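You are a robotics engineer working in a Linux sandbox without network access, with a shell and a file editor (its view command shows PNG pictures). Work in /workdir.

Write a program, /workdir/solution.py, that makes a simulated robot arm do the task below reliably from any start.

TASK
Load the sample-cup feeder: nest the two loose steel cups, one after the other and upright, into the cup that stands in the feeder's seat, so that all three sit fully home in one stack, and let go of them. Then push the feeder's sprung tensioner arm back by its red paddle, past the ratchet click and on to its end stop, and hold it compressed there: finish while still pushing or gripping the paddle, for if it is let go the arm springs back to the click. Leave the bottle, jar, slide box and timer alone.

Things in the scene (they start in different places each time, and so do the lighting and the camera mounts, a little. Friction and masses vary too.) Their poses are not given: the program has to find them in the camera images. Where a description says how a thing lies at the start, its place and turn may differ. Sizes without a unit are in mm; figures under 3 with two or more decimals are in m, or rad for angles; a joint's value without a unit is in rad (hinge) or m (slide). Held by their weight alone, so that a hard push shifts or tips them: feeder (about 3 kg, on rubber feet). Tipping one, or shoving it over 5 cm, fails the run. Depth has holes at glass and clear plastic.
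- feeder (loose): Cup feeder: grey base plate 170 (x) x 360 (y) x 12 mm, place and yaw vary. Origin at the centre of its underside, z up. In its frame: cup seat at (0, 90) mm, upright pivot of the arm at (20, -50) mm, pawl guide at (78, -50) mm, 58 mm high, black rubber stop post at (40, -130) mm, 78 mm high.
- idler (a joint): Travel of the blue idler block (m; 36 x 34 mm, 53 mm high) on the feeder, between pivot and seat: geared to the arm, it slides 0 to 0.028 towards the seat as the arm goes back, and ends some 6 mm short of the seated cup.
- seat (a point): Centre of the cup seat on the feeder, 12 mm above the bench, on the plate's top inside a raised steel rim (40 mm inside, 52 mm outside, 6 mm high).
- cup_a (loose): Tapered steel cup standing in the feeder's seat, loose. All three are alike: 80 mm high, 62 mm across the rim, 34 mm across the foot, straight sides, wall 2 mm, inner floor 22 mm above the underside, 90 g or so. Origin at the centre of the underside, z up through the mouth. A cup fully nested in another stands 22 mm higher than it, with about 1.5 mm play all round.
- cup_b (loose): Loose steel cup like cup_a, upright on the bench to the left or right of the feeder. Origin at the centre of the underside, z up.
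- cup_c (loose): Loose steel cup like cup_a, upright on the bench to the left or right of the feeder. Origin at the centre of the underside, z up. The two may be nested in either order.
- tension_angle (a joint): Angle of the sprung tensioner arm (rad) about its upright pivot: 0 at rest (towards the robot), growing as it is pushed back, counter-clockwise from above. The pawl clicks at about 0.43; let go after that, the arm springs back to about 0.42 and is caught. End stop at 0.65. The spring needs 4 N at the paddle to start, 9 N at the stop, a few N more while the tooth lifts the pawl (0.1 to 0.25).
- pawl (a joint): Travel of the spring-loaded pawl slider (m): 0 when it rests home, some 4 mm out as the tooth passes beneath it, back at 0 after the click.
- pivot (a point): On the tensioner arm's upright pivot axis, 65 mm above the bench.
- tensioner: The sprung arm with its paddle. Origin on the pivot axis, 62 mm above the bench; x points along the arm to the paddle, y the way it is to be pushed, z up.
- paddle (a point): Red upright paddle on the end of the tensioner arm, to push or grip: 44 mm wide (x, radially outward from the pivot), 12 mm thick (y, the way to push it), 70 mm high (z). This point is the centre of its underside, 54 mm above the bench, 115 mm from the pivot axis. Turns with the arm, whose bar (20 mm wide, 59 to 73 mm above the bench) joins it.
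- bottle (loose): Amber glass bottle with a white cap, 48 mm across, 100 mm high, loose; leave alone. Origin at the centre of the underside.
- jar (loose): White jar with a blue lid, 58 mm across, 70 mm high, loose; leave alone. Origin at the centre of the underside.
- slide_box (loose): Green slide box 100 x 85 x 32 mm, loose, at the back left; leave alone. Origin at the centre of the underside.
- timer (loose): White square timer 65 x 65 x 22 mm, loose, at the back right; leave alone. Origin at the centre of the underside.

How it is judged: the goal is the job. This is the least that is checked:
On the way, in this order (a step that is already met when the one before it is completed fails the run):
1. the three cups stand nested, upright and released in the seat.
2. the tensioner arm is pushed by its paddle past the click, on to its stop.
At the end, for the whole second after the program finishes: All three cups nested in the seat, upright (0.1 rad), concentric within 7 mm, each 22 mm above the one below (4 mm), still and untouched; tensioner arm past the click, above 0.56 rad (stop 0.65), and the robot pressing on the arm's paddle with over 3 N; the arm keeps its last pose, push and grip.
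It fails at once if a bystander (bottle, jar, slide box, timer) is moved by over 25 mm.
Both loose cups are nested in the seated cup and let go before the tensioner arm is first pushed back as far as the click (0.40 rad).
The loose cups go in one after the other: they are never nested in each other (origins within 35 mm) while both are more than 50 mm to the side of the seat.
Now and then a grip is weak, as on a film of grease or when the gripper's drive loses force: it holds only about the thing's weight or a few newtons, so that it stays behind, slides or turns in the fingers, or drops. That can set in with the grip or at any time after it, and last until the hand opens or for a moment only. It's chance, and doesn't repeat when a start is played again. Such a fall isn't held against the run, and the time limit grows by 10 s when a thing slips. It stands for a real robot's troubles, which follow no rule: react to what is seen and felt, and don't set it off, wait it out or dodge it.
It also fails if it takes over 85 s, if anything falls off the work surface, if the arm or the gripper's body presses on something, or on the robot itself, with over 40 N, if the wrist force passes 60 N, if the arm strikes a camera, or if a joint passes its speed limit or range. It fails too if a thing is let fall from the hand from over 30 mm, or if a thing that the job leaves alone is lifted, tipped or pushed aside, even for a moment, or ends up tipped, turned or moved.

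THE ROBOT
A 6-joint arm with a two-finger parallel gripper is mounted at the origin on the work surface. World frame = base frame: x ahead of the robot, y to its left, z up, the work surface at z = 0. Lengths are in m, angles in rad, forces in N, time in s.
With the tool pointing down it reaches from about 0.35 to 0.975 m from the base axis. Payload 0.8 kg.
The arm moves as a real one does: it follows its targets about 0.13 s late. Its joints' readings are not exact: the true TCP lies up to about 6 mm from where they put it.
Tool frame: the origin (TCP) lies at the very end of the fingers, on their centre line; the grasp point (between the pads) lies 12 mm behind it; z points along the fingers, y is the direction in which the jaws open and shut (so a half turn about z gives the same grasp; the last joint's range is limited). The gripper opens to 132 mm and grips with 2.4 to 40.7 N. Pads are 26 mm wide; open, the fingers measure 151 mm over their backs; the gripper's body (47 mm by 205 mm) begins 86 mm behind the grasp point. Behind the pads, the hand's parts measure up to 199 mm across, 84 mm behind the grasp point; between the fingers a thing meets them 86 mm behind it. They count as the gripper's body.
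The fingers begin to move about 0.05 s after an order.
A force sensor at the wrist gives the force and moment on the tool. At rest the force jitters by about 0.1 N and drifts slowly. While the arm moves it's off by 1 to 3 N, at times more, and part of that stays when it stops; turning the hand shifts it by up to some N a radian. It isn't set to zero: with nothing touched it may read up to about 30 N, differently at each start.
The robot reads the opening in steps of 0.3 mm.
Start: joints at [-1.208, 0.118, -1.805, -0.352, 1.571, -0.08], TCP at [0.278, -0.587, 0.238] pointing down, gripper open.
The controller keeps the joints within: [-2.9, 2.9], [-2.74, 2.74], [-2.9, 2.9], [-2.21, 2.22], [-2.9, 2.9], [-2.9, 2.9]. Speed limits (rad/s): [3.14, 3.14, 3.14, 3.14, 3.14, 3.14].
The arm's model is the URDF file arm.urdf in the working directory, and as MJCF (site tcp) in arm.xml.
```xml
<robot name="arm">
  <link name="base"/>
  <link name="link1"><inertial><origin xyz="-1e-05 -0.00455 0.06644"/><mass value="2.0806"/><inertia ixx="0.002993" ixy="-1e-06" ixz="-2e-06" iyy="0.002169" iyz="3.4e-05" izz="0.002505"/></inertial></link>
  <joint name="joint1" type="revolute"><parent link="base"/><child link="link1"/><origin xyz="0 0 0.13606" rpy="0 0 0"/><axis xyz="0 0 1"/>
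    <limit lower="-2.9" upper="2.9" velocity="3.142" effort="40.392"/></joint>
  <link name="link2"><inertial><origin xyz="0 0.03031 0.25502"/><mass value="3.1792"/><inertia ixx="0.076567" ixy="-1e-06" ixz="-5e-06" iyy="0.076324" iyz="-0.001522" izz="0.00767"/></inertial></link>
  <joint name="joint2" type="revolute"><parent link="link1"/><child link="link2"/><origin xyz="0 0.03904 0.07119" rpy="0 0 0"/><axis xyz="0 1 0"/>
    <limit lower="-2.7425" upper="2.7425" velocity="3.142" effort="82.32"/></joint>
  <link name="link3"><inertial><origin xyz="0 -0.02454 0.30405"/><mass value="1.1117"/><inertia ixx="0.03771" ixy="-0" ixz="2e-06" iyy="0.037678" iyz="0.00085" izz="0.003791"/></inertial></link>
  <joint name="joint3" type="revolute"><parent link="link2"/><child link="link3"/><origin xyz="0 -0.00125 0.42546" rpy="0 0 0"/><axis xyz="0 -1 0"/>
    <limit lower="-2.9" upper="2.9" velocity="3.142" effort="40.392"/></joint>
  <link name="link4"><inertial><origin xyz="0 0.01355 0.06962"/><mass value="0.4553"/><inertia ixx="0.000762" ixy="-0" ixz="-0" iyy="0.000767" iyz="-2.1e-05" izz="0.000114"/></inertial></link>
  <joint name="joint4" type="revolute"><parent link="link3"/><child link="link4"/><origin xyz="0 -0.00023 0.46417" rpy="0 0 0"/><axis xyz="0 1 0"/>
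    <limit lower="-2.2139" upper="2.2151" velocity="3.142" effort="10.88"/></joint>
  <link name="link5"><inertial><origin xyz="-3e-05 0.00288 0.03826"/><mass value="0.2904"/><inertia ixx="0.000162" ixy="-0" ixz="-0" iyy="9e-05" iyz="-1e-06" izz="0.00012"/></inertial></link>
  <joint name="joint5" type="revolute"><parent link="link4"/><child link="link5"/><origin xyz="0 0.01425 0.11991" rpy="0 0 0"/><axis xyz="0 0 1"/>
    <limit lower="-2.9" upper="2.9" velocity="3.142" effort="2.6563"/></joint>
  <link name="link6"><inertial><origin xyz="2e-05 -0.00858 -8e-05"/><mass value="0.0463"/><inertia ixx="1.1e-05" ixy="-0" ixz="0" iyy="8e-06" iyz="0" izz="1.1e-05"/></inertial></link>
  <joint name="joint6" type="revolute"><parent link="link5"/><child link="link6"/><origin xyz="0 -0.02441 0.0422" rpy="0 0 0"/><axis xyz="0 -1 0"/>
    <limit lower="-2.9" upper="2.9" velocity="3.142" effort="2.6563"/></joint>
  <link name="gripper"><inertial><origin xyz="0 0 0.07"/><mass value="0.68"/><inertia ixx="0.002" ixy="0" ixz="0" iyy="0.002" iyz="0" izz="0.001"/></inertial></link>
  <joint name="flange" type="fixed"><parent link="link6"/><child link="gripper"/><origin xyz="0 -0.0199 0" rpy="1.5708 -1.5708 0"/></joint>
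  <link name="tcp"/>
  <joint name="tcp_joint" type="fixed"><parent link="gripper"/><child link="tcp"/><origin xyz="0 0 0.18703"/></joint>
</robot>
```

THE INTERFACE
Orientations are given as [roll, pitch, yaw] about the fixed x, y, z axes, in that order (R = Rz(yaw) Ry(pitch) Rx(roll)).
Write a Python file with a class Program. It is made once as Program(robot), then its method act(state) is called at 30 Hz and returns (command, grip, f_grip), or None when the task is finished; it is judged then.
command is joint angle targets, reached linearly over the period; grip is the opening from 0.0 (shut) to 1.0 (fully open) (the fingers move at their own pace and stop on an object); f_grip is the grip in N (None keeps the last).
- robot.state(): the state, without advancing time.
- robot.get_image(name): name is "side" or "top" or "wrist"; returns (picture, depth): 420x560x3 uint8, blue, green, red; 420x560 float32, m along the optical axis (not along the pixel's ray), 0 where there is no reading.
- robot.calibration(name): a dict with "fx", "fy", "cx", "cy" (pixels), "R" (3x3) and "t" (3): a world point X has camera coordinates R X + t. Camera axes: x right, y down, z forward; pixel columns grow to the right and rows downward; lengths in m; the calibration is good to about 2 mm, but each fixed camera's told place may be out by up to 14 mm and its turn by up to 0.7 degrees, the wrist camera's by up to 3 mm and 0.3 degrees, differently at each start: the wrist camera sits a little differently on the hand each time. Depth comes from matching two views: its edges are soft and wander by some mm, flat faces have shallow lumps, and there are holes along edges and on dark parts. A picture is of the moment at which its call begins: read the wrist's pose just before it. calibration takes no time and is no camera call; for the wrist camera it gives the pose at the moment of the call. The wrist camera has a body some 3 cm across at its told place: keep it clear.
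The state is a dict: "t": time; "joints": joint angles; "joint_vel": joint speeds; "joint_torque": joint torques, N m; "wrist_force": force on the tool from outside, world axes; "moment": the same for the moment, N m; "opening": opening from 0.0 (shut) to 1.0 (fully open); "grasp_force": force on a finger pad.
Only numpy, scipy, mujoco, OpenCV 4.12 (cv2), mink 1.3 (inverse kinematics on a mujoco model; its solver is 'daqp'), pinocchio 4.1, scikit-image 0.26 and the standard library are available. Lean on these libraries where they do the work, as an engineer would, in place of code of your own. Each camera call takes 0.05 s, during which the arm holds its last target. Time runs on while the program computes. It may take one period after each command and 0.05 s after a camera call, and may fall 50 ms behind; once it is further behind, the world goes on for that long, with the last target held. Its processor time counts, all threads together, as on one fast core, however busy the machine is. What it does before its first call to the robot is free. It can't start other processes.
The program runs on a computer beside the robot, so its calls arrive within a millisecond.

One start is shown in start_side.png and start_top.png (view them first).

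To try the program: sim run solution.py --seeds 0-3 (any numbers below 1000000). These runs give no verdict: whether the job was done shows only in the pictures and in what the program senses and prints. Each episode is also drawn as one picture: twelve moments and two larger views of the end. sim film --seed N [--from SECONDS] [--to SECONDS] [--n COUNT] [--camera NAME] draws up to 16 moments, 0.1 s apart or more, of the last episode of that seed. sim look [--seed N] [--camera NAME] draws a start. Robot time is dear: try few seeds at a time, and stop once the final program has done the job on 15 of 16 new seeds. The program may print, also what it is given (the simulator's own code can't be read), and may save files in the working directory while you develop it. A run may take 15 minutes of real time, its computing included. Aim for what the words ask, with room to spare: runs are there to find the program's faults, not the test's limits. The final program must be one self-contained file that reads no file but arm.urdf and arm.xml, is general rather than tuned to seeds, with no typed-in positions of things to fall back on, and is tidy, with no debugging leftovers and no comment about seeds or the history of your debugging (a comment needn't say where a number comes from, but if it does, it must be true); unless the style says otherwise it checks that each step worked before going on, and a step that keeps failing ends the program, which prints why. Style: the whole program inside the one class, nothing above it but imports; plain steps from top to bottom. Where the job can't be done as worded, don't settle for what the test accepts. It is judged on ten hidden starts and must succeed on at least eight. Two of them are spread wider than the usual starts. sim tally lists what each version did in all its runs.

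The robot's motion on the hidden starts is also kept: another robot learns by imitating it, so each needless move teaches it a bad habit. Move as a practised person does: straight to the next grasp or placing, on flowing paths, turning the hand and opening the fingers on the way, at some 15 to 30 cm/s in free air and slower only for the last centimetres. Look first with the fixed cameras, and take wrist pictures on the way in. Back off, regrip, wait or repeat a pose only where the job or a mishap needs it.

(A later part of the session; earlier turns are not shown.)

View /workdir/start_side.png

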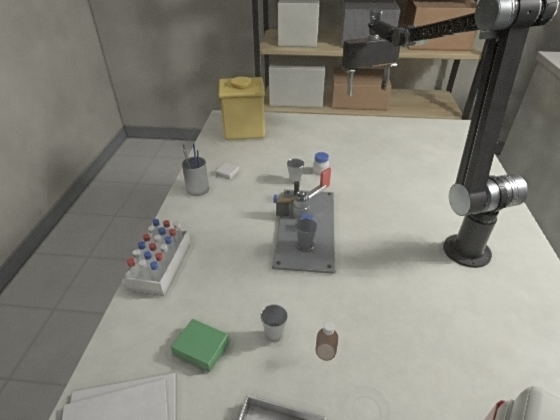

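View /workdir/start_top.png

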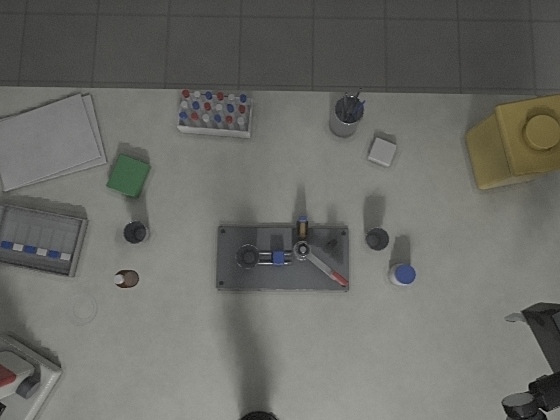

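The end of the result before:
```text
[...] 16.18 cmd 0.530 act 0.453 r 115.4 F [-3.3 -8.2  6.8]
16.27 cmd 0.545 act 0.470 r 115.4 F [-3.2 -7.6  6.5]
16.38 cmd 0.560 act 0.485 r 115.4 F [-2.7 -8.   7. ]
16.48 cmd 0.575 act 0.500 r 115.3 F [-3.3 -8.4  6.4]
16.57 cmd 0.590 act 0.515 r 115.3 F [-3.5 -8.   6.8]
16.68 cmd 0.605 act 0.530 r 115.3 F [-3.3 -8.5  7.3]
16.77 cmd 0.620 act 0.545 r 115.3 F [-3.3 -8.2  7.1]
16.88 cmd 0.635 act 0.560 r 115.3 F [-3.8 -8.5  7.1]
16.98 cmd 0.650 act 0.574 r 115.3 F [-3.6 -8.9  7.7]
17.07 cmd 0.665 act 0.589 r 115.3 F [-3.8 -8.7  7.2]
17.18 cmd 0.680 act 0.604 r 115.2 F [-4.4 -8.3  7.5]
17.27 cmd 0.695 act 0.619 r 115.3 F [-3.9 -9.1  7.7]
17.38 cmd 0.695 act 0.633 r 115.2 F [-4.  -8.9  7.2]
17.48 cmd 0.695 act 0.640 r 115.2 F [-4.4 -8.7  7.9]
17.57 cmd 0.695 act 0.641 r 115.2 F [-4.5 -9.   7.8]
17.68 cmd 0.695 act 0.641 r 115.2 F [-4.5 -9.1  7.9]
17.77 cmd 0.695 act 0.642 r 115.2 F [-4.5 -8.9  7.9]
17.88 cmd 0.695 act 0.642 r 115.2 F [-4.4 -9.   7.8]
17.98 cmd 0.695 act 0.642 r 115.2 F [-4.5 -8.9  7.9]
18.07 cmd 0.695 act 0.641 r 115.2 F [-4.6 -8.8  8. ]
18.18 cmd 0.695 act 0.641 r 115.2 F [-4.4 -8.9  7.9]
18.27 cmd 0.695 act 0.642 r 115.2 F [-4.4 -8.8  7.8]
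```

```bash
cd /workdir; cat > dev/a3.py <<'E'
from u import *
import sys
rows=[]
for tag in sys.argv[1:]:
    log,pics=pickle.load(open('/workdir/logs/%s.pkl'%tag,'rb'))
    for n,a,b,c,st in pics[2:]:
        a=a.copy(); cv2.putText(a,'%.2f'%st['t'],(5,30),0,1,(0,255,255),2); rows.append(cv2.resize(a,(350,262),interpolation=cv2.INTER_AREA))
rows+=[rows[0]*0]*(-len(rows)%6)
cv2.imwrite('/workdir/pics/w.png',np.vstack([np.hstack(rows[i:i+6]) for i in range(0,len(rows),6)]))
E
python dev/a3.py 589_148 518_205
```

View /workdir/pics/w.png

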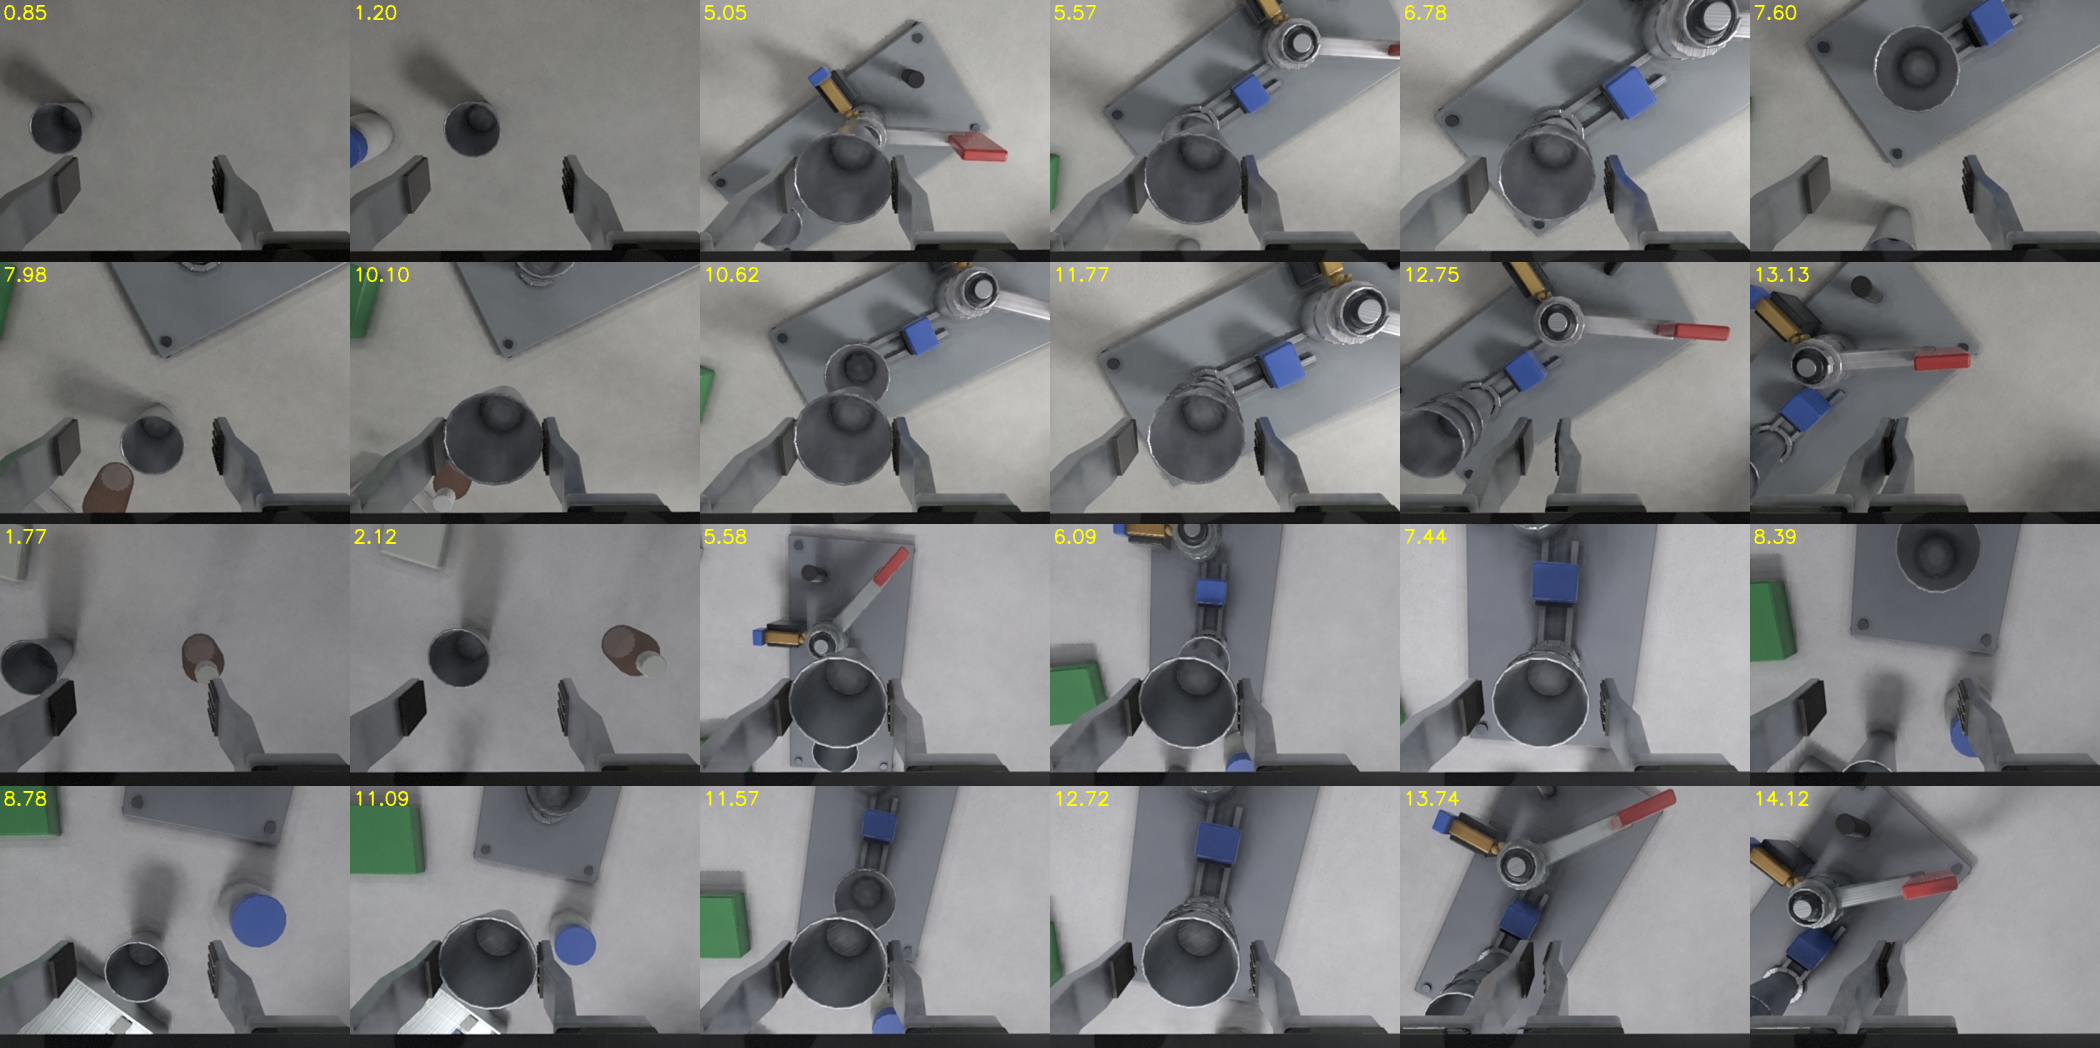

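```bash
cd /workdir; cat > solution.py <<'E'
import cv2
import mink
import mujoco
import numpy as np
from scipy import ndimage
from scipy.optimize import least_squares
from scipy.spatial.transform import Rotation


class Program:
    """Nests the two loose cups in the seated one, then holds the tensioner on its stop.

    The steps are generators that yield once per control period. A hand pose is
    (x, y, z, roll, pitch, yaw). A cup is (foot, axis): the centre of its underside
    and the unit vector through its mouth.
    """

    DT = 1 / 30
    UP = np.array([0.0, 0.0, 1.0])

    CUP_HEIGHT, FOOT_RADIUS, RIM_RADIUS, WALL, FLOOR = 0.080, 0.017, 0.031, 0.002, 0.022
    TAPER = (RIM_RADIUS - FOOT_RADIUS) / CUP_HEIGHT
    PLATE_TOP, SEAT_TO_PIVOT = 0.012, np.hypot(0.020, 0.140)
    ARM_LENGTH, PADDLE_THICKNESS, STOP_ANGLE = 0.115, 0.012, 0.65

    FULL_OPENING, PAD_WIDTH = 0.132, 0.026
    CUP_OPENING, GRIP_FORCE = 0.088, 20.0
    GRIP_DEPTH = 0.016  # finger ends below the rim; a nested cup stands 22 mm proud
    LEANING_GRIP_DEPTH = 0.011  # less, because a leaning pad's corner reaches lower
    PUSH_HEIGHT = 0.085  # finger ends above the tensioner's bar
    PUSH_START = -0.13  # tensioner angle at which the fingers come down behind the paddle

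    SPEED, ACCELERATION = 0.28, 0.7
    TURN_RADIUS = 0.16  # metres of path that one radian of turning counts as
    HEADROOM = 0.035
    TRIES = 5

    def __init__(self, robot):
        model = mujoco.MjModel.from_xml_path("arm.xml")
        self.commanded, self.measured = mink.Configuration(model), mink.Configuration(model)
        self.tcp_task = mink.FrameTask("tcp", "site", position_cost=1.0, orientation_cost=0.3)
        self.limits = [mink.ConfigurationLimit(model, min_distance_from_limits=0.05)]
        self.robot = robot
        self.state = robot.state()
        self.commanded.update(self.state["joints"])
        position, rotation = self.tcp()
        roll, pitch, yaw = Rotation.from_matrix(rotation).as_euler("xyz")
        self.pose = self.goal = self.start_pose = np.r_[position, roll % (2 * np.pi), pitch, yaw]
        self.velocity = np.zeros(6)
        self.opening = self.FULL_OPENING
        self.steps = self.job()

    def act(self, state):
        self.state = state
        before = self.pose
        try:
            next(self.steps)
        except StopIteration:
            return None
        except RuntimeError as failure:
            print(f"Stopped: {failure}.")
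            return None
        self.velocity = (self.pose - before) / self.DT
        return self.solve_joints(), self.opening / self.FULL_OPENING, self.GRIP_FORCE

    # ---------------------------------------------------------------- the job

    def job(self):
        self.calibrate_wrist_camera()
        self.survey()
        while self.loose:
            yield from self.load(self.loose.pop(0))
        yield from self.tension()
        print("Done: three cups nested, tensioner held on its stop.")

    def load(self, foot):
        """Adds one cup to the stack, starting again from wherever a mishap leaves it."""
        self.forget_place(foot)
        cup = (foot, self.UP)
        for _ in range(self.TRIES):
            placed = (yield from self.pick(cup)) and (yield from self.nest())
            cup = self.sight_released_cup() if placed else None
            cup = cup or (yield from self.find_lost_cup())
            if self.is_home(cup):
                self.stack = cup[0]
                self.obstacles = np.vstack([self.obstacles, self.rim_points(self.stack)])
                return
            print("The cup is not home in the stack; picking it up again.")
        raise RuntimeError(f"a cup could not be nested in {self.TRIES} tries")

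    def pick(self, cup):
        """Grips the cup across its rim. True if it is firmly between the fingers."""
        self.opening = self.CUP_OPENING
        self.last_seen = cup
        fallen = cup[1][2] < 0.8
        lean, yaw = self.choose_grasp(cup, fallen)
        looks, seen = [0.08, 0.025], False
        for _ in self.travel(self.grasp_pose(cup, lean, yaw), final_speed=0.08):
            if looks and self.apart(self.tcp()[0], self.goal) < looks[0]:
                looks.pop(0)
                fit = self.fit_cup(*self.wrist_view()[:2], cup, tilt=cup[1][2] < 0.995)
                if fit:
                    if fallen:
                        yaw += self.wrap(self.bearing(fit[1]) - self.bearing(cup[1]))
                    cup, seen = fit, True
                    self.last_seen, self.goal = cup, self.grasp_pose(cup, lean, yaw)
                elif not looks and not seen:
                    print("The cup is not where it was seen.")
                    return False
            yield
        yield from self.wait_until(lambda: np.linalg.norm(self.tcp()[0] - self.goal[:3]) < 0.003, 0.5)

        self.opening = 0.0
        yield from self.wait_until(self.is_firm, 0.8)
        if not (self.is_holding() and self.is_firm()):
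            print("The fingers have no firm hold of the cup.")
            return False
        self.held = self.to_hand(cup)
        return (yield from self.turn_upright()) if fallen else True

    def turn_upright(self):
        """Lifts a cup gripped on its side and sees how it hangs. True if it is still held."""
        raised = self.nest_pose(self.pose[5])
        raised[:3] = self.pose[:3] * [1, 1, 0]
        raised[2] = self.tallest_between(raised, raised) + self.CUP_HEIGHT + self.HEADROOM
        for _ in self.follow([self.pose, np.r_[raised[:3], self.pose[3:]], raised], self.SPEED):
            if not self.is_holding():
                return False
            yield
        yield from self.wait_until(lambda: np.abs(self.state["joint_vel"]).max() < 0.05, 0.5)
        self.sight_held_cup(*self.wrist_view()[:2])
        return self.is_holding()

    def nest(self):
        """Carries the held cup into the stack and lets go. False if it is lost on the way."""
        yaw = self.yaw_to_see_stack(self.pose, self.pose[5])
        looks, seen, forces = [0.07, 0.012], False, []
        for left in self.travel(self.nest_pose(yaw), final_speed=0.03, hang=0.065):
            if not self.is_holding():
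                print("The cup slipped out of the fingers.")
                return False
            position = self.tcp()[0]
            if looks and self.apart(position, self.goal) < looks[0] and position[2] > self.goal[2] + 0.03:
                looks.pop(0)
                points, eye, _ = self.wrist_view()
                self.sight_held_cup(points, eye)
                seen = seen or self.sight_stack(points, eye)
                self.goal = self.nest_pose(yaw)
            forces.append(self.state["wrist_force"][2])
            if left < 0.06 and forces[-1] - np.median(forces[-20:]) > 6.0:
                self.pose = np.r_[self.pose[:2], position[2], self.pose[3:]]
                break
            yield
        yield from self.wait_until(lambda: self.tcp()[0][2] < self.pose[2] + 0.001, 0.2)
        self.opening = self.CUP_OPENING
        yield from self.wait_until(lambda: self.gap() > 0.075, 1.0)
        return True

    def find_lost_cup(self):
        """Stops, opens the hand and returns the cup once it is seen at rest."""
        self.opening = self.CUP_OPENING
        yield from self.brake()
        yield from self.wait_until(lambda: self.gap() > 0.075, 1.0)
        if self.last_seen[1][2] > 0.995:
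            cup = self.fit_cup(*self.wrist_view()[:2], self.last_seen, tilt=True)
            if cup and cup[1][2] > 0.998 and np.linalg.norm(cup[0] - self.last_seen[0]) < 0.015:
                return cup

        if self.pose[2] < 0.17:
            for _ in self.follow([self.pose, np.r_[self.pose[:2], 0.17, self.pose[3:]]], self.SPEED):
                yield
        last, misses = None, 0
        for _ in range(25):
            yield from self.wait_until(lambda: False, 0.25)
            cup = self.search("side") or self.search("top")
            if cup and last and np.linalg.norm(cup[0] - last[0]) < 0.005:
                if cup[1][2] < -0.6:
                    raise RuntimeError("the dropped cup has landed upside down")
                return cup
            last, misses = cup, misses + (cup is None)
            if cup is None and misses == 3:
                # The arm may be hiding the cup from the top camera.
                for _ in self.travel(self.start_pose, self.SPEED):
                    yield
        raise RuntimeError("the dropped cup is not to be seen at rest")

    def tension(self):
        """Sets the shut fingers down behind the paddle and pushes it on to the stop."""
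        for _ in range(2):
            looks = [0.08, 0.025]
            for _ in self.travel(self.push_pose(self.PUSH_START), final_speed=0.10):
                position = self.tcp()[0]
                if position[2] > self.stack[2] + self.CUP_HEIGHT + 0.015:
                    self.opening = 0.0
                if looks and self.apart(position, self.goal) < looks[0]:
                    looks.pop(0)
                    if self.sight_paddle():
                        self.goal = self.push_pose(self.PUSH_START)
                yield
            if (yield from self.push_paddle()):
                return
            print("The end stop was not felt.")
        raise RuntimeError("the tensioner could not be pushed on to its stop")

    def push_paddle(self):
        """Follows the paddle's arc until the force rises above the spring's. True if it stays so."""
        unloaded = self.state["wrist_force"]
        angle, rate = self.PUSH_START, 0.0
        forces, spring = [], []
        while angle < self.STOP_ANGLE + 0.3:
            reached, force = self.feel_paddle(unloaded)
            forces.append(force)
            if 0.47 < reached < 0.59:
                spring.append(force)
            if reached > 0.59 and spring and np.mean(forces[-3:]) > np.median(spring) + 3.0:
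                break
            if reached > self.STOP_ANGLE + 0.09 or force > 25.0:
                break
            rate += np.clip((0.8 if reached < 0.42 else 0.2) - rate, -0.1, 0.15)
            angle += rate * self.DT
            self.pose = self.push_pose(angle)
            self.dbg = (self.pivot, self.rest_bearing, angle)
            yield
        yield from self.wait_until(lambda: False, 1.3)
        reached, force = self.feel_paddle(unloaded)
        return reached > self.STOP_ANGLE - 0.04 and force > 7.0

    # ------------------------------------------------------------- hand poses

    def choose_grasp(self, cup, fallen):
        """Lean and yaw of the hand: room round the fingers first, then little turning."""
        radial = self.bearing(cup[0])
        if fallen:
            # Leaning towards the mouth shares the turn upright between grasping and nesting.
            options = [(side * lean, radial + self.wrap(self.bearing(side * cup[1]) - radial))
                       for side in (1, -1) for lean in (0.8, 0.65, 0.5)]
            options = [option for option in options if abs(option[1] - radial) < 2.4]
        else:
            options = [(0.0, yaw) for yaw in radial + np.radians(np.arange(-100, 101, 10))]
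        distances = self.apart(self.obstacles, cup[0])
        near = self.obstacles[(distances < 0.3) & (fallen | (distances > 0.045))]

        def cost(option):
            lean, yaw = option
            room = self.room_for_hand(self.grasp_pose(cup, lean, yaw), near)
            turning = abs(yaw - self.pose[5]) + abs(yaw - self.yaw_to_see_stack(cup[0], yaw))
            return -min(room, 0.03) + 0.002 * turning + 0.001 * abs(yaw - radial) - 0.01 * abs(lean)

        return min(options, key=cost)

    def room_for_hand(self, pose, obstacles):
        """Least sideways distance from the open hand to anything that reaches up to it."""
        jaw = self.CUP_OPENING / 2
        fingers = [(x, side * y, z) for x in (-0.013, 0.013) for side in (-1, 1)
                   for y, z in ((jaw, 0), (jaw + 0.01, 0), (jaw + 0.015, -0.04))]
        body = [(x, y, -0.095) for x in (-0.025, 0.025) for y in np.linspace(-0.1, 0.1, 5)]
        camera_and_wrist = [(0.085, 0.022, -0.15), (0.04, 0.0, -0.22), (-0.04, 0.0, -0.22)]
        hand = Rotation.from_euler("xyz", pose[3:]).apply(fingers + body + camera_and_wrist) + pose[:3]
        reaching = obstacles[:, 2] > hand[:, 2:] - 0.012
        return cdist(hand[:, :2], obstacles[:, :2])[reaching].min(initial=1.0)

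    def grasp_pose(self, cup, lean, yaw):
        foot, axis = cup
        fingers = Rotation.from_euler("xyz", [np.pi, lean, yaw]).apply(self.UP)
        depth = self.LEANING_GRIP_DEPTH if lean else self.GRIP_DEPTH
        return np.r_[foot + self.CUP_HEIGHT * axis + depth * fingers, np.pi, lean, yaw]

    def yaw_to_see_stack(self, place, yaw):
        """The nearest yaw at which a cup carried from this place does not hide the stack."""
        if self.apart(place, self.stack) < 0.07:
            return yaw
        heading = self.bearing(self.stack - place[:3])
        return self.wrap(heading + np.clip(self.wrap(yaw - heading), -1.4, 1.4))

    def nest_pose(self, yaw):
        """The pose that stands the held cup upright on the floor of the stack's top cup."""
        foot, (x, y, z) = self.held
        angles = [np.arctan2(y, z) % (2 * np.pi), -np.arctan2(x, np.hypot(y, z)), yaw]
        return np.r_[self.stack + self.FLOOR * self.UP - Rotation.from_euler("xyz", angles).apply(foot), angles]

    def push_pose(self, angle):
        """The pose in which the fingers' side meets the paddle when the tensioner is at this angle."""
        yaw = self.wrap(self.rest_bearing + np.pi / 2) + angle
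        behind = (self.PADDLE_THICKNESS + self.PAD_WIDTH) / 2
        x, y, _ = self.pivot + Rotation.from_euler("z", yaw).apply([-behind, -self.ARM_LENGTH, 0])
        return np.array([x, y, self.PUSH_HEIGHT, np.pi, 0.0, yaw])

    # ----------------------------------------------------------------- motion

    def travel(self, goal, final_speed, hang=0.0):
        """Moves up, over and down to the goal in one curve, with a load hanging `hang` below the fingers."""
        start = self.pose
        if not hang and self.length((goal - start) * [1, 1, 0, 1, 1, 1]) < 0.02:
            return self.follow([start, goal], final_speed)
        height = max(self.tallest_between(start, goal) + hang + self.HEADROOM, goal[2] + 0.06)
        rise = np.r_[start[:2], max(height, start[2]), start[3:]]
        over = np.r_[goal[:2], height, goal[3:]]
        return self.follow([start, rise, over, goal], final_speed)

    def tallest_between(self, start, goal):
        line = np.linspace(start[:2], goal[:2], 40)
        under = cdist(self.obstacles[:, :2], line).min(1) < 0.065
        return self.obstacles[under, 2].max(initial=self.CUP_HEIGHT)

    def follow(self, corners, final_speed):
        """Steps the pose along a rounded path, yielding the distance left.

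        The caller may correct self.goal on the way: the path is eased over to it, and
        waits if too much of the correction is still to come near the end.
        """
        planned = self.goal = corners[-1]
        if self.length(np.diff(corners, axis=0)).max() < 0.002:
            return
        poses, lefts = self.time_path(self.round_corners(corners), final_speed)
        leading, shift = np.zeros(6), np.zeros(6)
        tick = 0
        while tick < len(poses):
            step = 0.3 * (self.goal - planned - leading)
            leading += step / max(1.0, self.length(step) / (0.15 * self.DT))
            shift += 0.3 * (leading - shift)
            self.pose = poses[tick] + shift
            yield lefts[tick]
            if self.length(self.goal - planned - shift) < 0.25 * lefts[tick] + 0.0005:
                tick += 1

    def round_corners(self, corners):
        """Poses along the polyline, with its corners cut by parabolas."""
        corners = [corner for i, corner in enumerate(corners)
                   if i == 0 or self.length(corner - corners[i - 1]) > 0.001]
        u = np.linspace(0, 1, 30)[:, None]
        pieces = [corners[0]]
        for before, corner, after in zip(corners, corners[1:], corners[2:]):
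            ends = []
            for leg in (before - corner, after - corner):
                size = self.length(leg)
                vertical = abs(leg[2]) > 0.99 * size
                ends.append(corner + leg * (min(0.5, 0.05 / size) if vertical else min(0.5, 0.10 / size)))
            pieces.append((1 - u) ** 2 * ends[0] + 2 * u * (1 - u) * corner + u ** 2 * ends[1])
        return np.vstack(pieces + [corners[-1]])

    def time_path(self, path, final_speed):
        """One pose per period along the path, and the distance left at each."""
        along = np.r_[0, np.cumsum(self.length(np.diff(path, axis=0)))]
        s, step = np.linspace(0, along[-1], 400, retstep=True)
        path = np.column_stack([np.interp(s, along, column) for column in path.T])
        bend = np.gradient(np.gradient(path, step, axis=0), step, axis=0)
        curvature = ndimage.uniform_filter1d(self.length(bend), 7) + 1e-6
        speed = np.minimum(self.SPEED, np.sqrt(self.ACCELERATION / curvature))
        speed = np.where(s > s[-1] - 0.012, np.minimum(speed, final_speed), speed)
        speed[[0, -1]] = 0
        speed = np.sqrt((speed ** 2 + 2 * self.ACCELERATION * np.abs(s[:, None] - s)).min(1))
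        times = np.r_[0, np.cumsum(2 * step / (speed[1:] + speed[:-1]))]
        ticks = np.interp(np.arange(0, times[-1] + 3 * self.DT, self.DT), times, s)
        ticks = ndimage.uniform_filter1d(ticks, 5, mode="nearest")
        return np.column_stack([np.interp(ticks, s, column) for column in path.T]), s[-1] - ticks

    def brake(self):
        while self.length(self.velocity) > 0.02:
            self.pose = self.pose + 0.65 * self.velocity * self.DT
            yield

    def wait_until(self, condition, timeout):
        end = self.state["t"] + timeout
        while not condition() and self.state["t"] < end:
            yield

    def solve_joints(self):
        rotation = mink.SO3.from_rpy_radians(*self.pose[3:])
        self.tcp_task.set_target(mink.SE3.from_rotation_and_translation(rotation, self.pose[:3]))
        before = self.commanded.q
        for _ in range(3):
            step = mink.solve_ik(self.commanded, [self.tcp_task], 1.0, "daqp", 1e-5, limits=self.limits)
            self.commanded.integrate_inplace(step, 1.0)
        change = self.commanded.q - before
        self.commanded.update(before + change / max(1.0, np.abs(change).max() / (2.2 * self.DT)))
        return self.commanded.q

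    # ------------------------------------------------------------------ touch

    def tcp(self):
        """Position and rotation of the tool from the joint readings."""
        self.measured.update(self.state["joints"])
        frame = self.measured.get_transform_frame_to_world("tcp", "site")
        return frame.translation(), frame.rotation().as_matrix()

    def to_hand(self, cup):
        position, rotation = self.tcp()
        return rotation.T @ (cup[0] - position), rotation.T @ cup[1]

    def to_world(self, cup):
        position, rotation = self.tcp()
        return position + rotation @ cup[0], rotation @ cup[1]

    def gap(self):
        return self.state["opening"] * self.FULL_OPENING

    def is_holding(self):
        return 0.045 < self.gap() < 0.068

    def is_firm(self):
        return self.state["grasp_force"] > 0.6 * self.GRIP_FORCE

    def is_home(self, cup):
        foot, axis = cup
        error = foot - (self.stack + self.FLOOR * self.UP)
        return abs(error[2]) < 0.003 and np.hypot(*error[:2]) < 0.005 and axis[2] > np.cos(0.08)

    def feel_paddle(self, unloaded):
        """The tensioner angle that the fingers have reached, and their push along its arc."""
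        at_rest = self.push_pose(0.0)
        angle = self.wrap(self.bearing(self.tcp()[0] - self.pivot) - self.bearing(at_rest[:3] - self.pivot))
        ahead = Rotation.from_euler("z", at_rest[5] + angle).apply([1, 0, 0])
        return angle, (unloaded - self.state["wrist_force"]) @ ahead

    # ---------------------------------------------------------- fixed cameras

    def survey(self):
        """Maps the cups, the tensioner and everything that stands on the bench."""
        self.background = {"side": self.fixed_view("side")[1]}
        for _ in range(self.TRIES):
            picture, points, eye = self.fixed_view("top")
            feet = sorted(self.standing_cups(points, eye), key=lambda foot: foot[2])
            if len(feet) == 3 and feet[1][2] < self.PLATE_TOP / 2 < feet[2][2]:
                break
        else:
            raise RuntimeError(f"one seated and two loose cups are needed; {len(feet)} cups were seen")
        self.background["top"] = points
        self.stack = feet.pop()
        self.loose = sorted(feet, key=lambda foot: self.apart(foot, self.pose))
        self.shifted = np.zeros(3)

        height = np.nan_to_num(points[..., 2])
        from_seat = self.apart(points, self.stack)
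        paddle = points[self.red(picture) & (height > 0.108) & (from_seat < 0.28)]
        if len(paddle) < 5:
            raise RuntimeError("the red paddle is not to be seen")
        paddle = np.median(paddle, axis=0)
        hub = points[(height > 0.08) & (np.abs(from_seat - self.SEAT_TO_PIVOT) < 0.025)
                     & (np.abs(self.apart(points, paddle) - self.ARM_LENGTH) < 0.025)]
        if len(hub) < 5:
            raise RuntimeError("the tensioner's pivot is not to be seen")
        self.pivot = np.median(hub, axis=0)
        self.rest_bearing = self.bearing(paddle - self.pivot)

        arm = (height > 0.25) | ((height > 0.18) & (self.apart(points, self.pose) < 0.16))
        solid = (height > 0.018) & ~ndimage.binary_dilation(arm, iterations=5)
        # Glass leaves a hole in the depth beside its cap: fill it in at the height of a cup's rim.
        glass = ndimage.binary_opening(np.isnan(points[..., 2]), np.ones((5, 5)))
        glass &= ndimage.binary_dilation(solid, iterations=12)
        rays = self.unproject(np.ones_like(height), self.robot.calibration("top"))[0][glass] - eye
        obstacles = np.vstack([points[solid], eye + rays * (self.CUP_HEIGHT - eye[2]) / rays[:, 2:]])
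        obstacles = obstacles[np.argsort(-obstacles[:, 2])]
        _, highest = np.unique(np.round(obstacles[:, :2] / 0.006), axis=0, return_index=True)
        self.obstacles = obstacles[highest]

    def standing_cups(self, points, eye):
        """The feet of the upright cups: hollow rings at rim height that fit the cup's shape."""
        points = points[(points[..., 2] > 0.016) & (points[..., 2] < 0.11)]
        rims = points[points[:, 2] > 0.055]
        cell = 0.003
        edges = np.arange(0.0, 1.0, cell), np.arange(-0.8, 0.8, cell)
        filled = (np.histogram2d(rims[:, 0], rims[:, 1], edges)[0] > 0).astype(np.float32)
        radius = cell * np.hypot(*np.mgrid[-11:12, -11:12])
        ring, middle = (radius > 0.024) & (radius < self.RIM_RADIUS), radius < 0.018
        score = cv2.filter2D(filled, -1, ring / ring.sum() - 2 * middle / middle.sum())
        feet = []
        for i, j in np.argwhere((score > 0.3) & (score == ndimage.maximum_filter(score, 15))):
            guess = np.array([edges[0][i] + cell / 2, edges[1][j] + cell / 2, self.PLATE_TOP / 2])
            near = points[self.apart(points, guess) < self.RIM_RADIUS + 0.004]
            cup = self.fit_cup(near, eye, (guess, self.UP), scatter=0.003)
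            if (cup and abs(cup[0][2] - guess[2]) < self.PLATE_TOP and self.agreement(near, eye, cup) > 0.6
                    and all(self.apart(cup[0], foot) > self.RIM_RADIUS for foot in feet)):
                feet.append(cup[0])
        return feet

    def forget_place(self, foot):
        """Clears a cup's first place from the map and from the fixed cameras' backgrounds."""
        self.obstacles = self.obstacles[self.apart(self.obstacles, foot) > 0.045]
        for points in self.background.values():
            points[self.apart(points, foot - self.shifted) < 0.055] = np.nan

    def search(self, name):
        """Looks for the lost cup in the stack, then in whatever is new to this camera."""
        _, points, eye = self.fixed_view(name)
        distance = np.linalg.norm(points - eye, axis=-1)
        unchanged = distance > np.linalg.norm(self.background[name] - eye, axis=-1) - 0.012
        points, eye = points + self.shifted, eye + self.shifted
        low = (points[..., 2] - self.shifted[2] > 0.018) & (points[..., 2] < 0.15)

        nested = (self.stack + self.FLOOR * self.UP, self.UP)
        top = self.fit_cup(points[low & (points[..., 2] > self.stack[2] + 0.03)], eye, nested, scatter=0.003)
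        if top and abs(top[0][2] - nested[0][2]) < 0.006:
            return self.fit_cup(*self.wrist_view()[:2], nested, tilt=True) or nested
        stacked = (self.apart(points, top[0] if top else self.stack) < self.RIM_RADIUS + 0.006)
        stacked &= points[..., 2] < self.stack[2] + self.CUP_HEIGHT + 0.004
        offset = (self.stack - top[0]) * [1, 1, 0] if top else np.zeros(3)

        labels, _ = ndimage.label(ndimage.binary_opening(low & ~unchanged & ~stacked))
        best, best_score = None, 0.0
        for label in np.argsort(-np.bincount(labels.ravel())[1:])[:3] + 1:
            blob = points[labels == label]
            if len(blob) < 80 or np.percentile(blob[:, 2], 95) < 0.04:
                continue
            for guess in self.resting_guesses(blob):
                cup = self.fit_cup(blob, eye, guess, tilt=True, scatter=0.003)
                score = self.agreement(blob, eye, cup) if cup else 0.0
                if score > 0.65 and score * len(blob) > best_score:
                    best, best_score = (cup[0] + offset, cup[1]), score * len(blob)
        return best

    def resting_guesses(self, blob):
        """Cups standing, upside down and lying in eight directions under the blob's top."""
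        middle, top = np.median(blob, axis=0), np.percentile(blob[:, 2], 98)
        for axis in (self.UP, -self.UP):
            yield np.r_[middle[:2], top - self.CUP_HEIGHT / 2] - self.CUP_HEIGHT / 2 * axis, axis
        for heading in np.arange(8) * np.pi / 4:
            axis = Rotation.from_euler("yz", [-np.arctan(self.TAPER), heading]).apply([1, 0, 0])
            yield np.r_[middle[:2], top - 0.035] - 0.045 * axis, axis

    def fixed_view(self, name):
        """Picture, world points (NaN in holes) and place of a fixed camera, levelled to the bench."""
        picture, depth = self.robot.get_image(name)
        points, eye = self.unproject(np.where(depth > 0, depth, np.nan), self.robot.calibration(name))
        bench = points[::6, ::6][np.abs(points[::6, ::6, 2]) < 0.04]
        terms = np.c_[bench[:, :2] - eye[:2], np.ones(len(bench))]
        plane = np.array([0, 0, np.median(bench[:, 2])])
        for tolerance in (0.015, 0.008, 0.004, 0.003, 0.003):
            flat = np.abs(bench[:, 2] - terms @ plane) < tolerance
            plane = np.linalg.lstsq(terms[flat], bench[flat, 2], rcond=None)[0]
        level = Rotation.from_rotvec([-plane[1], plane[0], 0]).as_matrix()
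        lowered = eye - plane[2] * self.UP
        return picture, (points - eye) @ level.T + lowered, lowered

    # ----------------------------------------------------------- wrist camera

    def calibrate_wrist_camera(self):
        """Takes out the error in the camera's told place by looking at the open pads."""
        self.mount_error = np.zeros(3)
        points = self.wrist_view(keep_edges=True)[0]
        position, rotation = self.tcp()
        points = (points - position) @ rotation
        pads = points[(points[:, 2] > -0.02) & (points[:, 2] < -0.006)]
        x = np.percentile(pads[:, 0], [5, 95]).mean()
        y = (np.median(pads[pads[:, 1] < 0, 1]) + np.median(pads[pads[:, 1] > 0, 1])) / 2
        z = np.percentile(points[points[:, 2] < 0.01, 2], 99) + 0.002
        self.mount_error = np.clip([x, y, z], -0.004, 0.004)

    def sight_held_cup(self, points, eye):
        """Measures how the cup sits in the hand; it may have slid, or swung between the pads."""
        position, rotation = self.tcp()
        local = (points - position) @ rotation
        points = points[(np.abs(local[:, 1]) < self.RIM_RADIUS - 0.003) & (local[:, 2] > -0.05)]
        foot, axis = self.to_world(self.held)
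        rim = foot + self.CUP_HEIGHT * axis
        near = points[np.linalg.norm(points - rim, axis=1) < 0.05]
        for swing in (0.0, 0.4, -0.4, 0.8, -0.8, 1.2, -1.2):
            swung = Rotation.from_rotvec(swing * rotation[:, 1]).apply(axis)
            cup = self.fit_cup(points, eye, (rim - self.CUP_HEIGHT * swung, swung), tilt=True)
            if cup and self.agreement(near, eye, cup) > 0.8:
                self.held = self.to_hand(cup)
                return

    def sight_stack(self, points, eye):
        """Moves the whole map so that the stack stands where the wrist camera sees it."""
        points = points[self.apart(points, self.stack) < 0.07]
        points = points[self.cup_distance(points, eye, *self.to_world(self.held)) > 0.004]
        top = self.fit_cup(points, eye, (self.stack, self.UP))
        if top:
            shift = top[0] - self.stack
            self.stack, self.pivot, self.shifted = top[0], self.pivot + shift, self.shifted + shift
            self.loose = [foot + shift for foot in self.loose]
            self.obstacles = self.obstacles + shift
        return top is not None

    def sight_released_cup(self):
        points, eye, _ = self.wrist_view()
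        return self.fit_cup(points, eye, self.to_world(self.held), tilt=True)

    def sight_paddle(self):
        """Moves the pivot so that the paddle's top face lies where the wrist camera sees it."""
        points, _, colours = self.wrist_view()
        axes = Rotation.from_euler("z", self.rest_bearing).as_matrix()
        red = (points[self.red(colours)] - self.pivot) @ axes - [self.ARM_LENGTH, 0, 0]
        red = red[self.apart(red, (0, 0)) < 0.04]
        if len(red) < 60:
            return False
        top = red[red[:, 2] > np.percentile(red[:, 2], 97) - 0.004]
        low, high = np.percentile(top, [3, 97], axis=0)
        if high[0] - low[0] < 0.034:
            return False
        self.pivot = self.pivot + axes @ ((low + high) / 2 * [1, 1, 0])
        return True

    def wrist_view(self, keep_edges=False):
        """World points, camera place and point colours from the wrist camera."""
        self.state = self.robot.state()
        camera = self.robot.calibration("wrist")
        picture, depth = self.robot.get_image("wrist")
        valid, stride = depth > 0, 1
        if not keep_edges:
            box = np.ones((3, 3), np.uint8)
            spread = cv2.dilate(depth, box) - cv2.erode(np.where(valid, depth, np.float32(9)), box)
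            valid, stride = (valid & (spread < 0.008))[::2, ::2], 2
        points, eye = self.unproject(depth, camera, stride)
        error = self.tcp()[1] @ self.mount_error
        return points[valid] - error, eye - error, picture[::stride, ::stride][valid]

    # -------------------------------------------------------- the cup's shape

    def fit_cup(self, points, eye, guess, tilt=False, scatter=0.001):
        """Fits the cup's shape to the points round a guess. None if they show no cup."""
        foot, axis = guess
        centre = foot + 0.05 * axis
        sideways = np.hypot(*axis[:2])
        lowest = min(foot[2] - self.FOOT_RADIUS * sideways,
                     foot[2] + self.CUP_HEIGHT * axis[2] - self.RIM_RADIUS * sideways)
        points = points[(np.abs(points[:, 0] - centre[0]) < 0.075) & (points[:, 2] > lowest + 0.012)]
        points = points[np.linalg.norm(points - centre, axis=1) < 0.075]
        points = points[::len(points) // 1500 + 1]
        across = np.linalg.svd(axis[None])[2][1:]

        def cup(x):
            turned = axis + 10 * x[3:] @ across if tilt else axis
            turned = turned / np.linalg.norm(turned)
            return centre + x[:3] - 0.05 * turned, turned

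        x = np.zeros(5 if tilt else 3)
        for reach, scale in ((0.02, 0.004), (0.006, scatter)):
            near = points[self.cup_distance(points, eye, *cup(x)) < reach]
            if len(near) < 60:
                return None
            near = near[::len(near) // 400 + 1]
            x = least_squares(lambda x: self.cup_distance(near, eye, *cup(x)), x, loss="cauchy",
                              f_scale=scale, x_scale=0.01, max_nfev=15, xtol=1e-3, ftol=1e-3).x
        return cup(x) if np.median(self.cup_distance(near, eye, *cup(x))) < 0.8 * scatter else None

    def cup_distance(self, points, eye, foot, axis):
        """Distance of each point from those faces of the cup that are turned to the camera."""
        offset, sight = points - foot, eye - points
        height = offset @ axis
        outward = offset - height[:, None] * axis
        radius = np.sqrt(np.einsum("ij,ij->i", outward, outward)) + 1e-9
        inside = np.einsum("ij,ij->i", sight, outward) / radius < self.TAPER * (sight @ axis)
        overrun = np.maximum(height - self.CUP_HEIGHT, 0) + np.maximum(self.FLOOR * inside - height, 0)
        wall = np.hypot(radius - self.FOOT_RADIUS - self.TAPER * height + self.WALL * inside, overrun)
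        floor = np.hypot(height - self.FLOOR * (sight @ axis > 0), np.maximum(radius - self.FOOT_RADIUS, 0))
        return np.minimum(wall, floor)

    def agreement(self, points, eye, cup):
        """The share of the points that lie on the cup."""
        return np.sum(self.cup_distance(points, eye, *cup) < 0.003) / max(len(points), 1)

    def rim_points(self, foot):
        angles = np.linspace(0, 2 * np.pi, 24)
        circle = np.c_[np.cos(angles), np.sin(angles), np.zeros(24)]
        return foot + self.CUP_HEIGHT * self.UP + self.RIM_RADIUS * circle

    # --------------------------------------------------------------- geometry

    @staticmethod
    def unproject(depth, camera, stride=1):
        rows, columns = np.ogrid[:depth.shape[0]:stride, :depth.shape[1]:stride]
        z = depth[::stride, ::stride]
        local = np.stack([(columns - camera["cx"]) / camera["fx"] * z,
                          (rows - camera["cy"]) / camera["fy"] * z, z], axis=-1)
        eye = -camera["R"].T @ camera["t"]
        return local @ camera["R"] + eye, eye

    @staticmethod
    def red(colours):
        return (colours[..., 2] > 1.5 * colours[..., :2].max(-1)) & (colours[..., 2] > 40)

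    @staticmethod
    def apart(points, place):
        """Horizontal distance."""
        return np.hypot(points[..., 0] - place[0], points[..., 1] - place[1])

    @staticmethod
    def bearing(vector):
        return np.arctan2(vector[1], vector[0])

    @staticmethod
    def wrap(angle):
        return (angle + np.pi) % (2 * np.pi) - np.pi

    def length(self, change):
        """Size of a change of pose, turning included."""
        return np.linalg.norm(change * np.repeat([1.0, self.TURN_RADIUS], 3), axis=-1)
E
sed -i 's/^from scipy.spatial.transform/from scipy.spatial.distance import cdist\n&/' solution.py
python - <<'E'
s=open('/workdir/dev/off.py').read()
s=s[:s.index("    try: cups")]+'''    try: p.survey()
    except RuntimeError as e: print(i,e); continue
    t2=time.process_time(); b=p.stack-p.pivot; o=[]
    for f in p.loose:
        ob=p.obstacles[p.apart(p.obstacles,f)>0.045]; l,y=p.choose_grasp((f,p.UP),False); o.append('yaw %.2f room %.0f'%(y,1e3*p.room_for_hand(p.grasp_pose((f,p.UP),l,y),ob)))
    print(i,'seat',p.stack*1e3,*[c*1e3 for c in p.loose],'ang %.1f'%(np.degrees(p.wrap(p.rest_bearing-p.bearing(b)))),o,'%.0f %.0f ms'%((t1-t)*1e3,(t2-t1)*1e3))
'''
open('/workdir/dev/off.py','w').write(s)
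s=open('/workdir/dev/wrap.py').read()
s=s.replace("-s.drift","").replace('''    def sight_paddle(s,p,r):
        o=super().sight_paddle(p,r); s.say('  paddle',(o-p)*1e3); return o
''','''    def sight_paddle(s):
        p=s.pivot; o=super().sight_paddle(); s.say('  paddle',o,(s.pivot-p)*1e3); return o
    def search(s,n):
        o=super().search(n); s.say('  search',n,*([o[0]*1e3,o[1]*100] if o else ['NONE'])); return o
    def find_lost_cup(s):
        s.phase='find'; return (yield from super().find_lost_cup())
    def turn_upright(s):
        s.phase='turn'; s.say('before turn',s.held[0]*1e3,s.held[1]*100); o=yield from super().turn_upright(); s.say('turned',o,s.held[0]*1e3,s.held[1]*100); return o
    def feel_paddle(s,u):
        o=super().feel_paddle(u); s.felt=o; return o
    def push_paddle(s):
        o=yield from super().push_paddle(); s.say('pushed',o,'angle %.3f force %.1f'%s.felt); return o
''')
open('/workdir/dev/wrap.py','w').write(s)
E
OMP_NUM_THREADS=1 python dev/off.py
```

```text
0 seat [589.3 147.6  12.8] [ 449.9 -481.8    3.6] [501.9 322.2   1.2] ang 133.7 ['yaw -0.82 room 77', 'yaw -1.00 room 40'] 57 274 ms
1 seat [520.1 204.2  13. ] [ 637.8 -291.5   -0.2] [477.3 432.9  -0.2] ang 134.5 ['yaw -0.43 room 117', 'yaw -1.01 room 36'] 62 250 ms
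2 seat [606.3 -37.   10.8] [397.5 354.1  -0.8] [543.3 366.2  -0.2] ang 135.6 ['yaw -1.02 room 67', 'yaw -1.15 room 64'] 42 196 ms
3 seat [473.  -50.3  12.4] [ 484.2 -466.5    0.2] [526.6 294.9   0.1] ang 134.7 ['yaw -0.77 room 99', 'yaw -1.06 room 87'] 41 237 ms
4 seat [557.  199.8  13.2] [ 509.6 -370.7    1.6] [ 411.2 -273.5    0.4] ang 134.6 ['yaw -0.63 room 96', 'yaw -0.59 room 101'] 42 305 ms
5 seat [639.3 171.2  13. ] [533.  329.1   0.5] [372.3 409.1  -0.1] ang 135.1 ['yaw -1.02 room 120', 'yaw -0.91 room 64'] 43 246 ms
6 seat [601.5 127.8  12.3] [ 477.5 -383.1    0.2] [510.5 419.5  -0.3] ang 132.9 ['yaw -0.68 room 39', 'yaw 1.04 room 32'] 38 228 ms
7 seat [631.4  37.5  12. ] [ 511.7 -448.5    0.5] [437.2 445.7  -1.3] ang 135.0 ['yaw -0.72 room 73', 'yaw 0.62 room 36'] 40 244 ms
8 seat [508.1  85.5  11.4] [ 456.7 -372.     1.1] [356.6 385.3   1. ] ang 132.6 ['yaw -0.68 room 53', 'yaw -0.92 room 48'] 40 246 ms
9 seat [644.7  25.5  11.6] [ 355.3 -271.3   -0.5] [ 582.9 -310.9    0.3] ang 135.1 ['yaw -0.65 room 176', 'yaw -0.49 room 36'] 40 236 ms
10 seat [613.3  27.1  12.5] [ 360.2 -282.5    0.1] [533.2 396.7  -0.8] ang 135.8 ['yaw -0.67 room 94', 'yaw -0.76 room 31'] 39 241 ms
11 seat [604.7 165.7  12. ] [517.  319.5   0.2] [460.9 397.8   0.6] ang 135.5 ['yaw -1.02 room 64', 'yaw -1.03 room 57'] 66 238 ms
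12 seat [645.5 133.5  11.3] [ 462.  -455.6    0.3] [566.2 409.6  -2.5] ang 135.1 ['yaw -0.78 room 80', 'yaw -1.12 room 85'] 41 240 ms
13 seat [516.8 164.2  12.4] [ 660.7 -268.2   -0. ] [515.9 406.9   1. ] ang 134.8 ['yaw -0.39 room 116', 'yaw -1.08 room 67'] 37 261 ms
14 seat [595.8  32.2  12. ] [ 478.1 -277.8    0.5] [510.3 362.5   2.1] ang 134.5 ['yaw -0.53 room 89', 'yaw -0.26 room 36'] 53 305 ms
15 seat [576.9   8.7  12.8] [ 332.3 -290.1    0.1] [504.7 286.3   0.4] ang 136.7 ['yaw -0.72 room 74', 'yaw -1.05 room 78'] 52 334 ms
```

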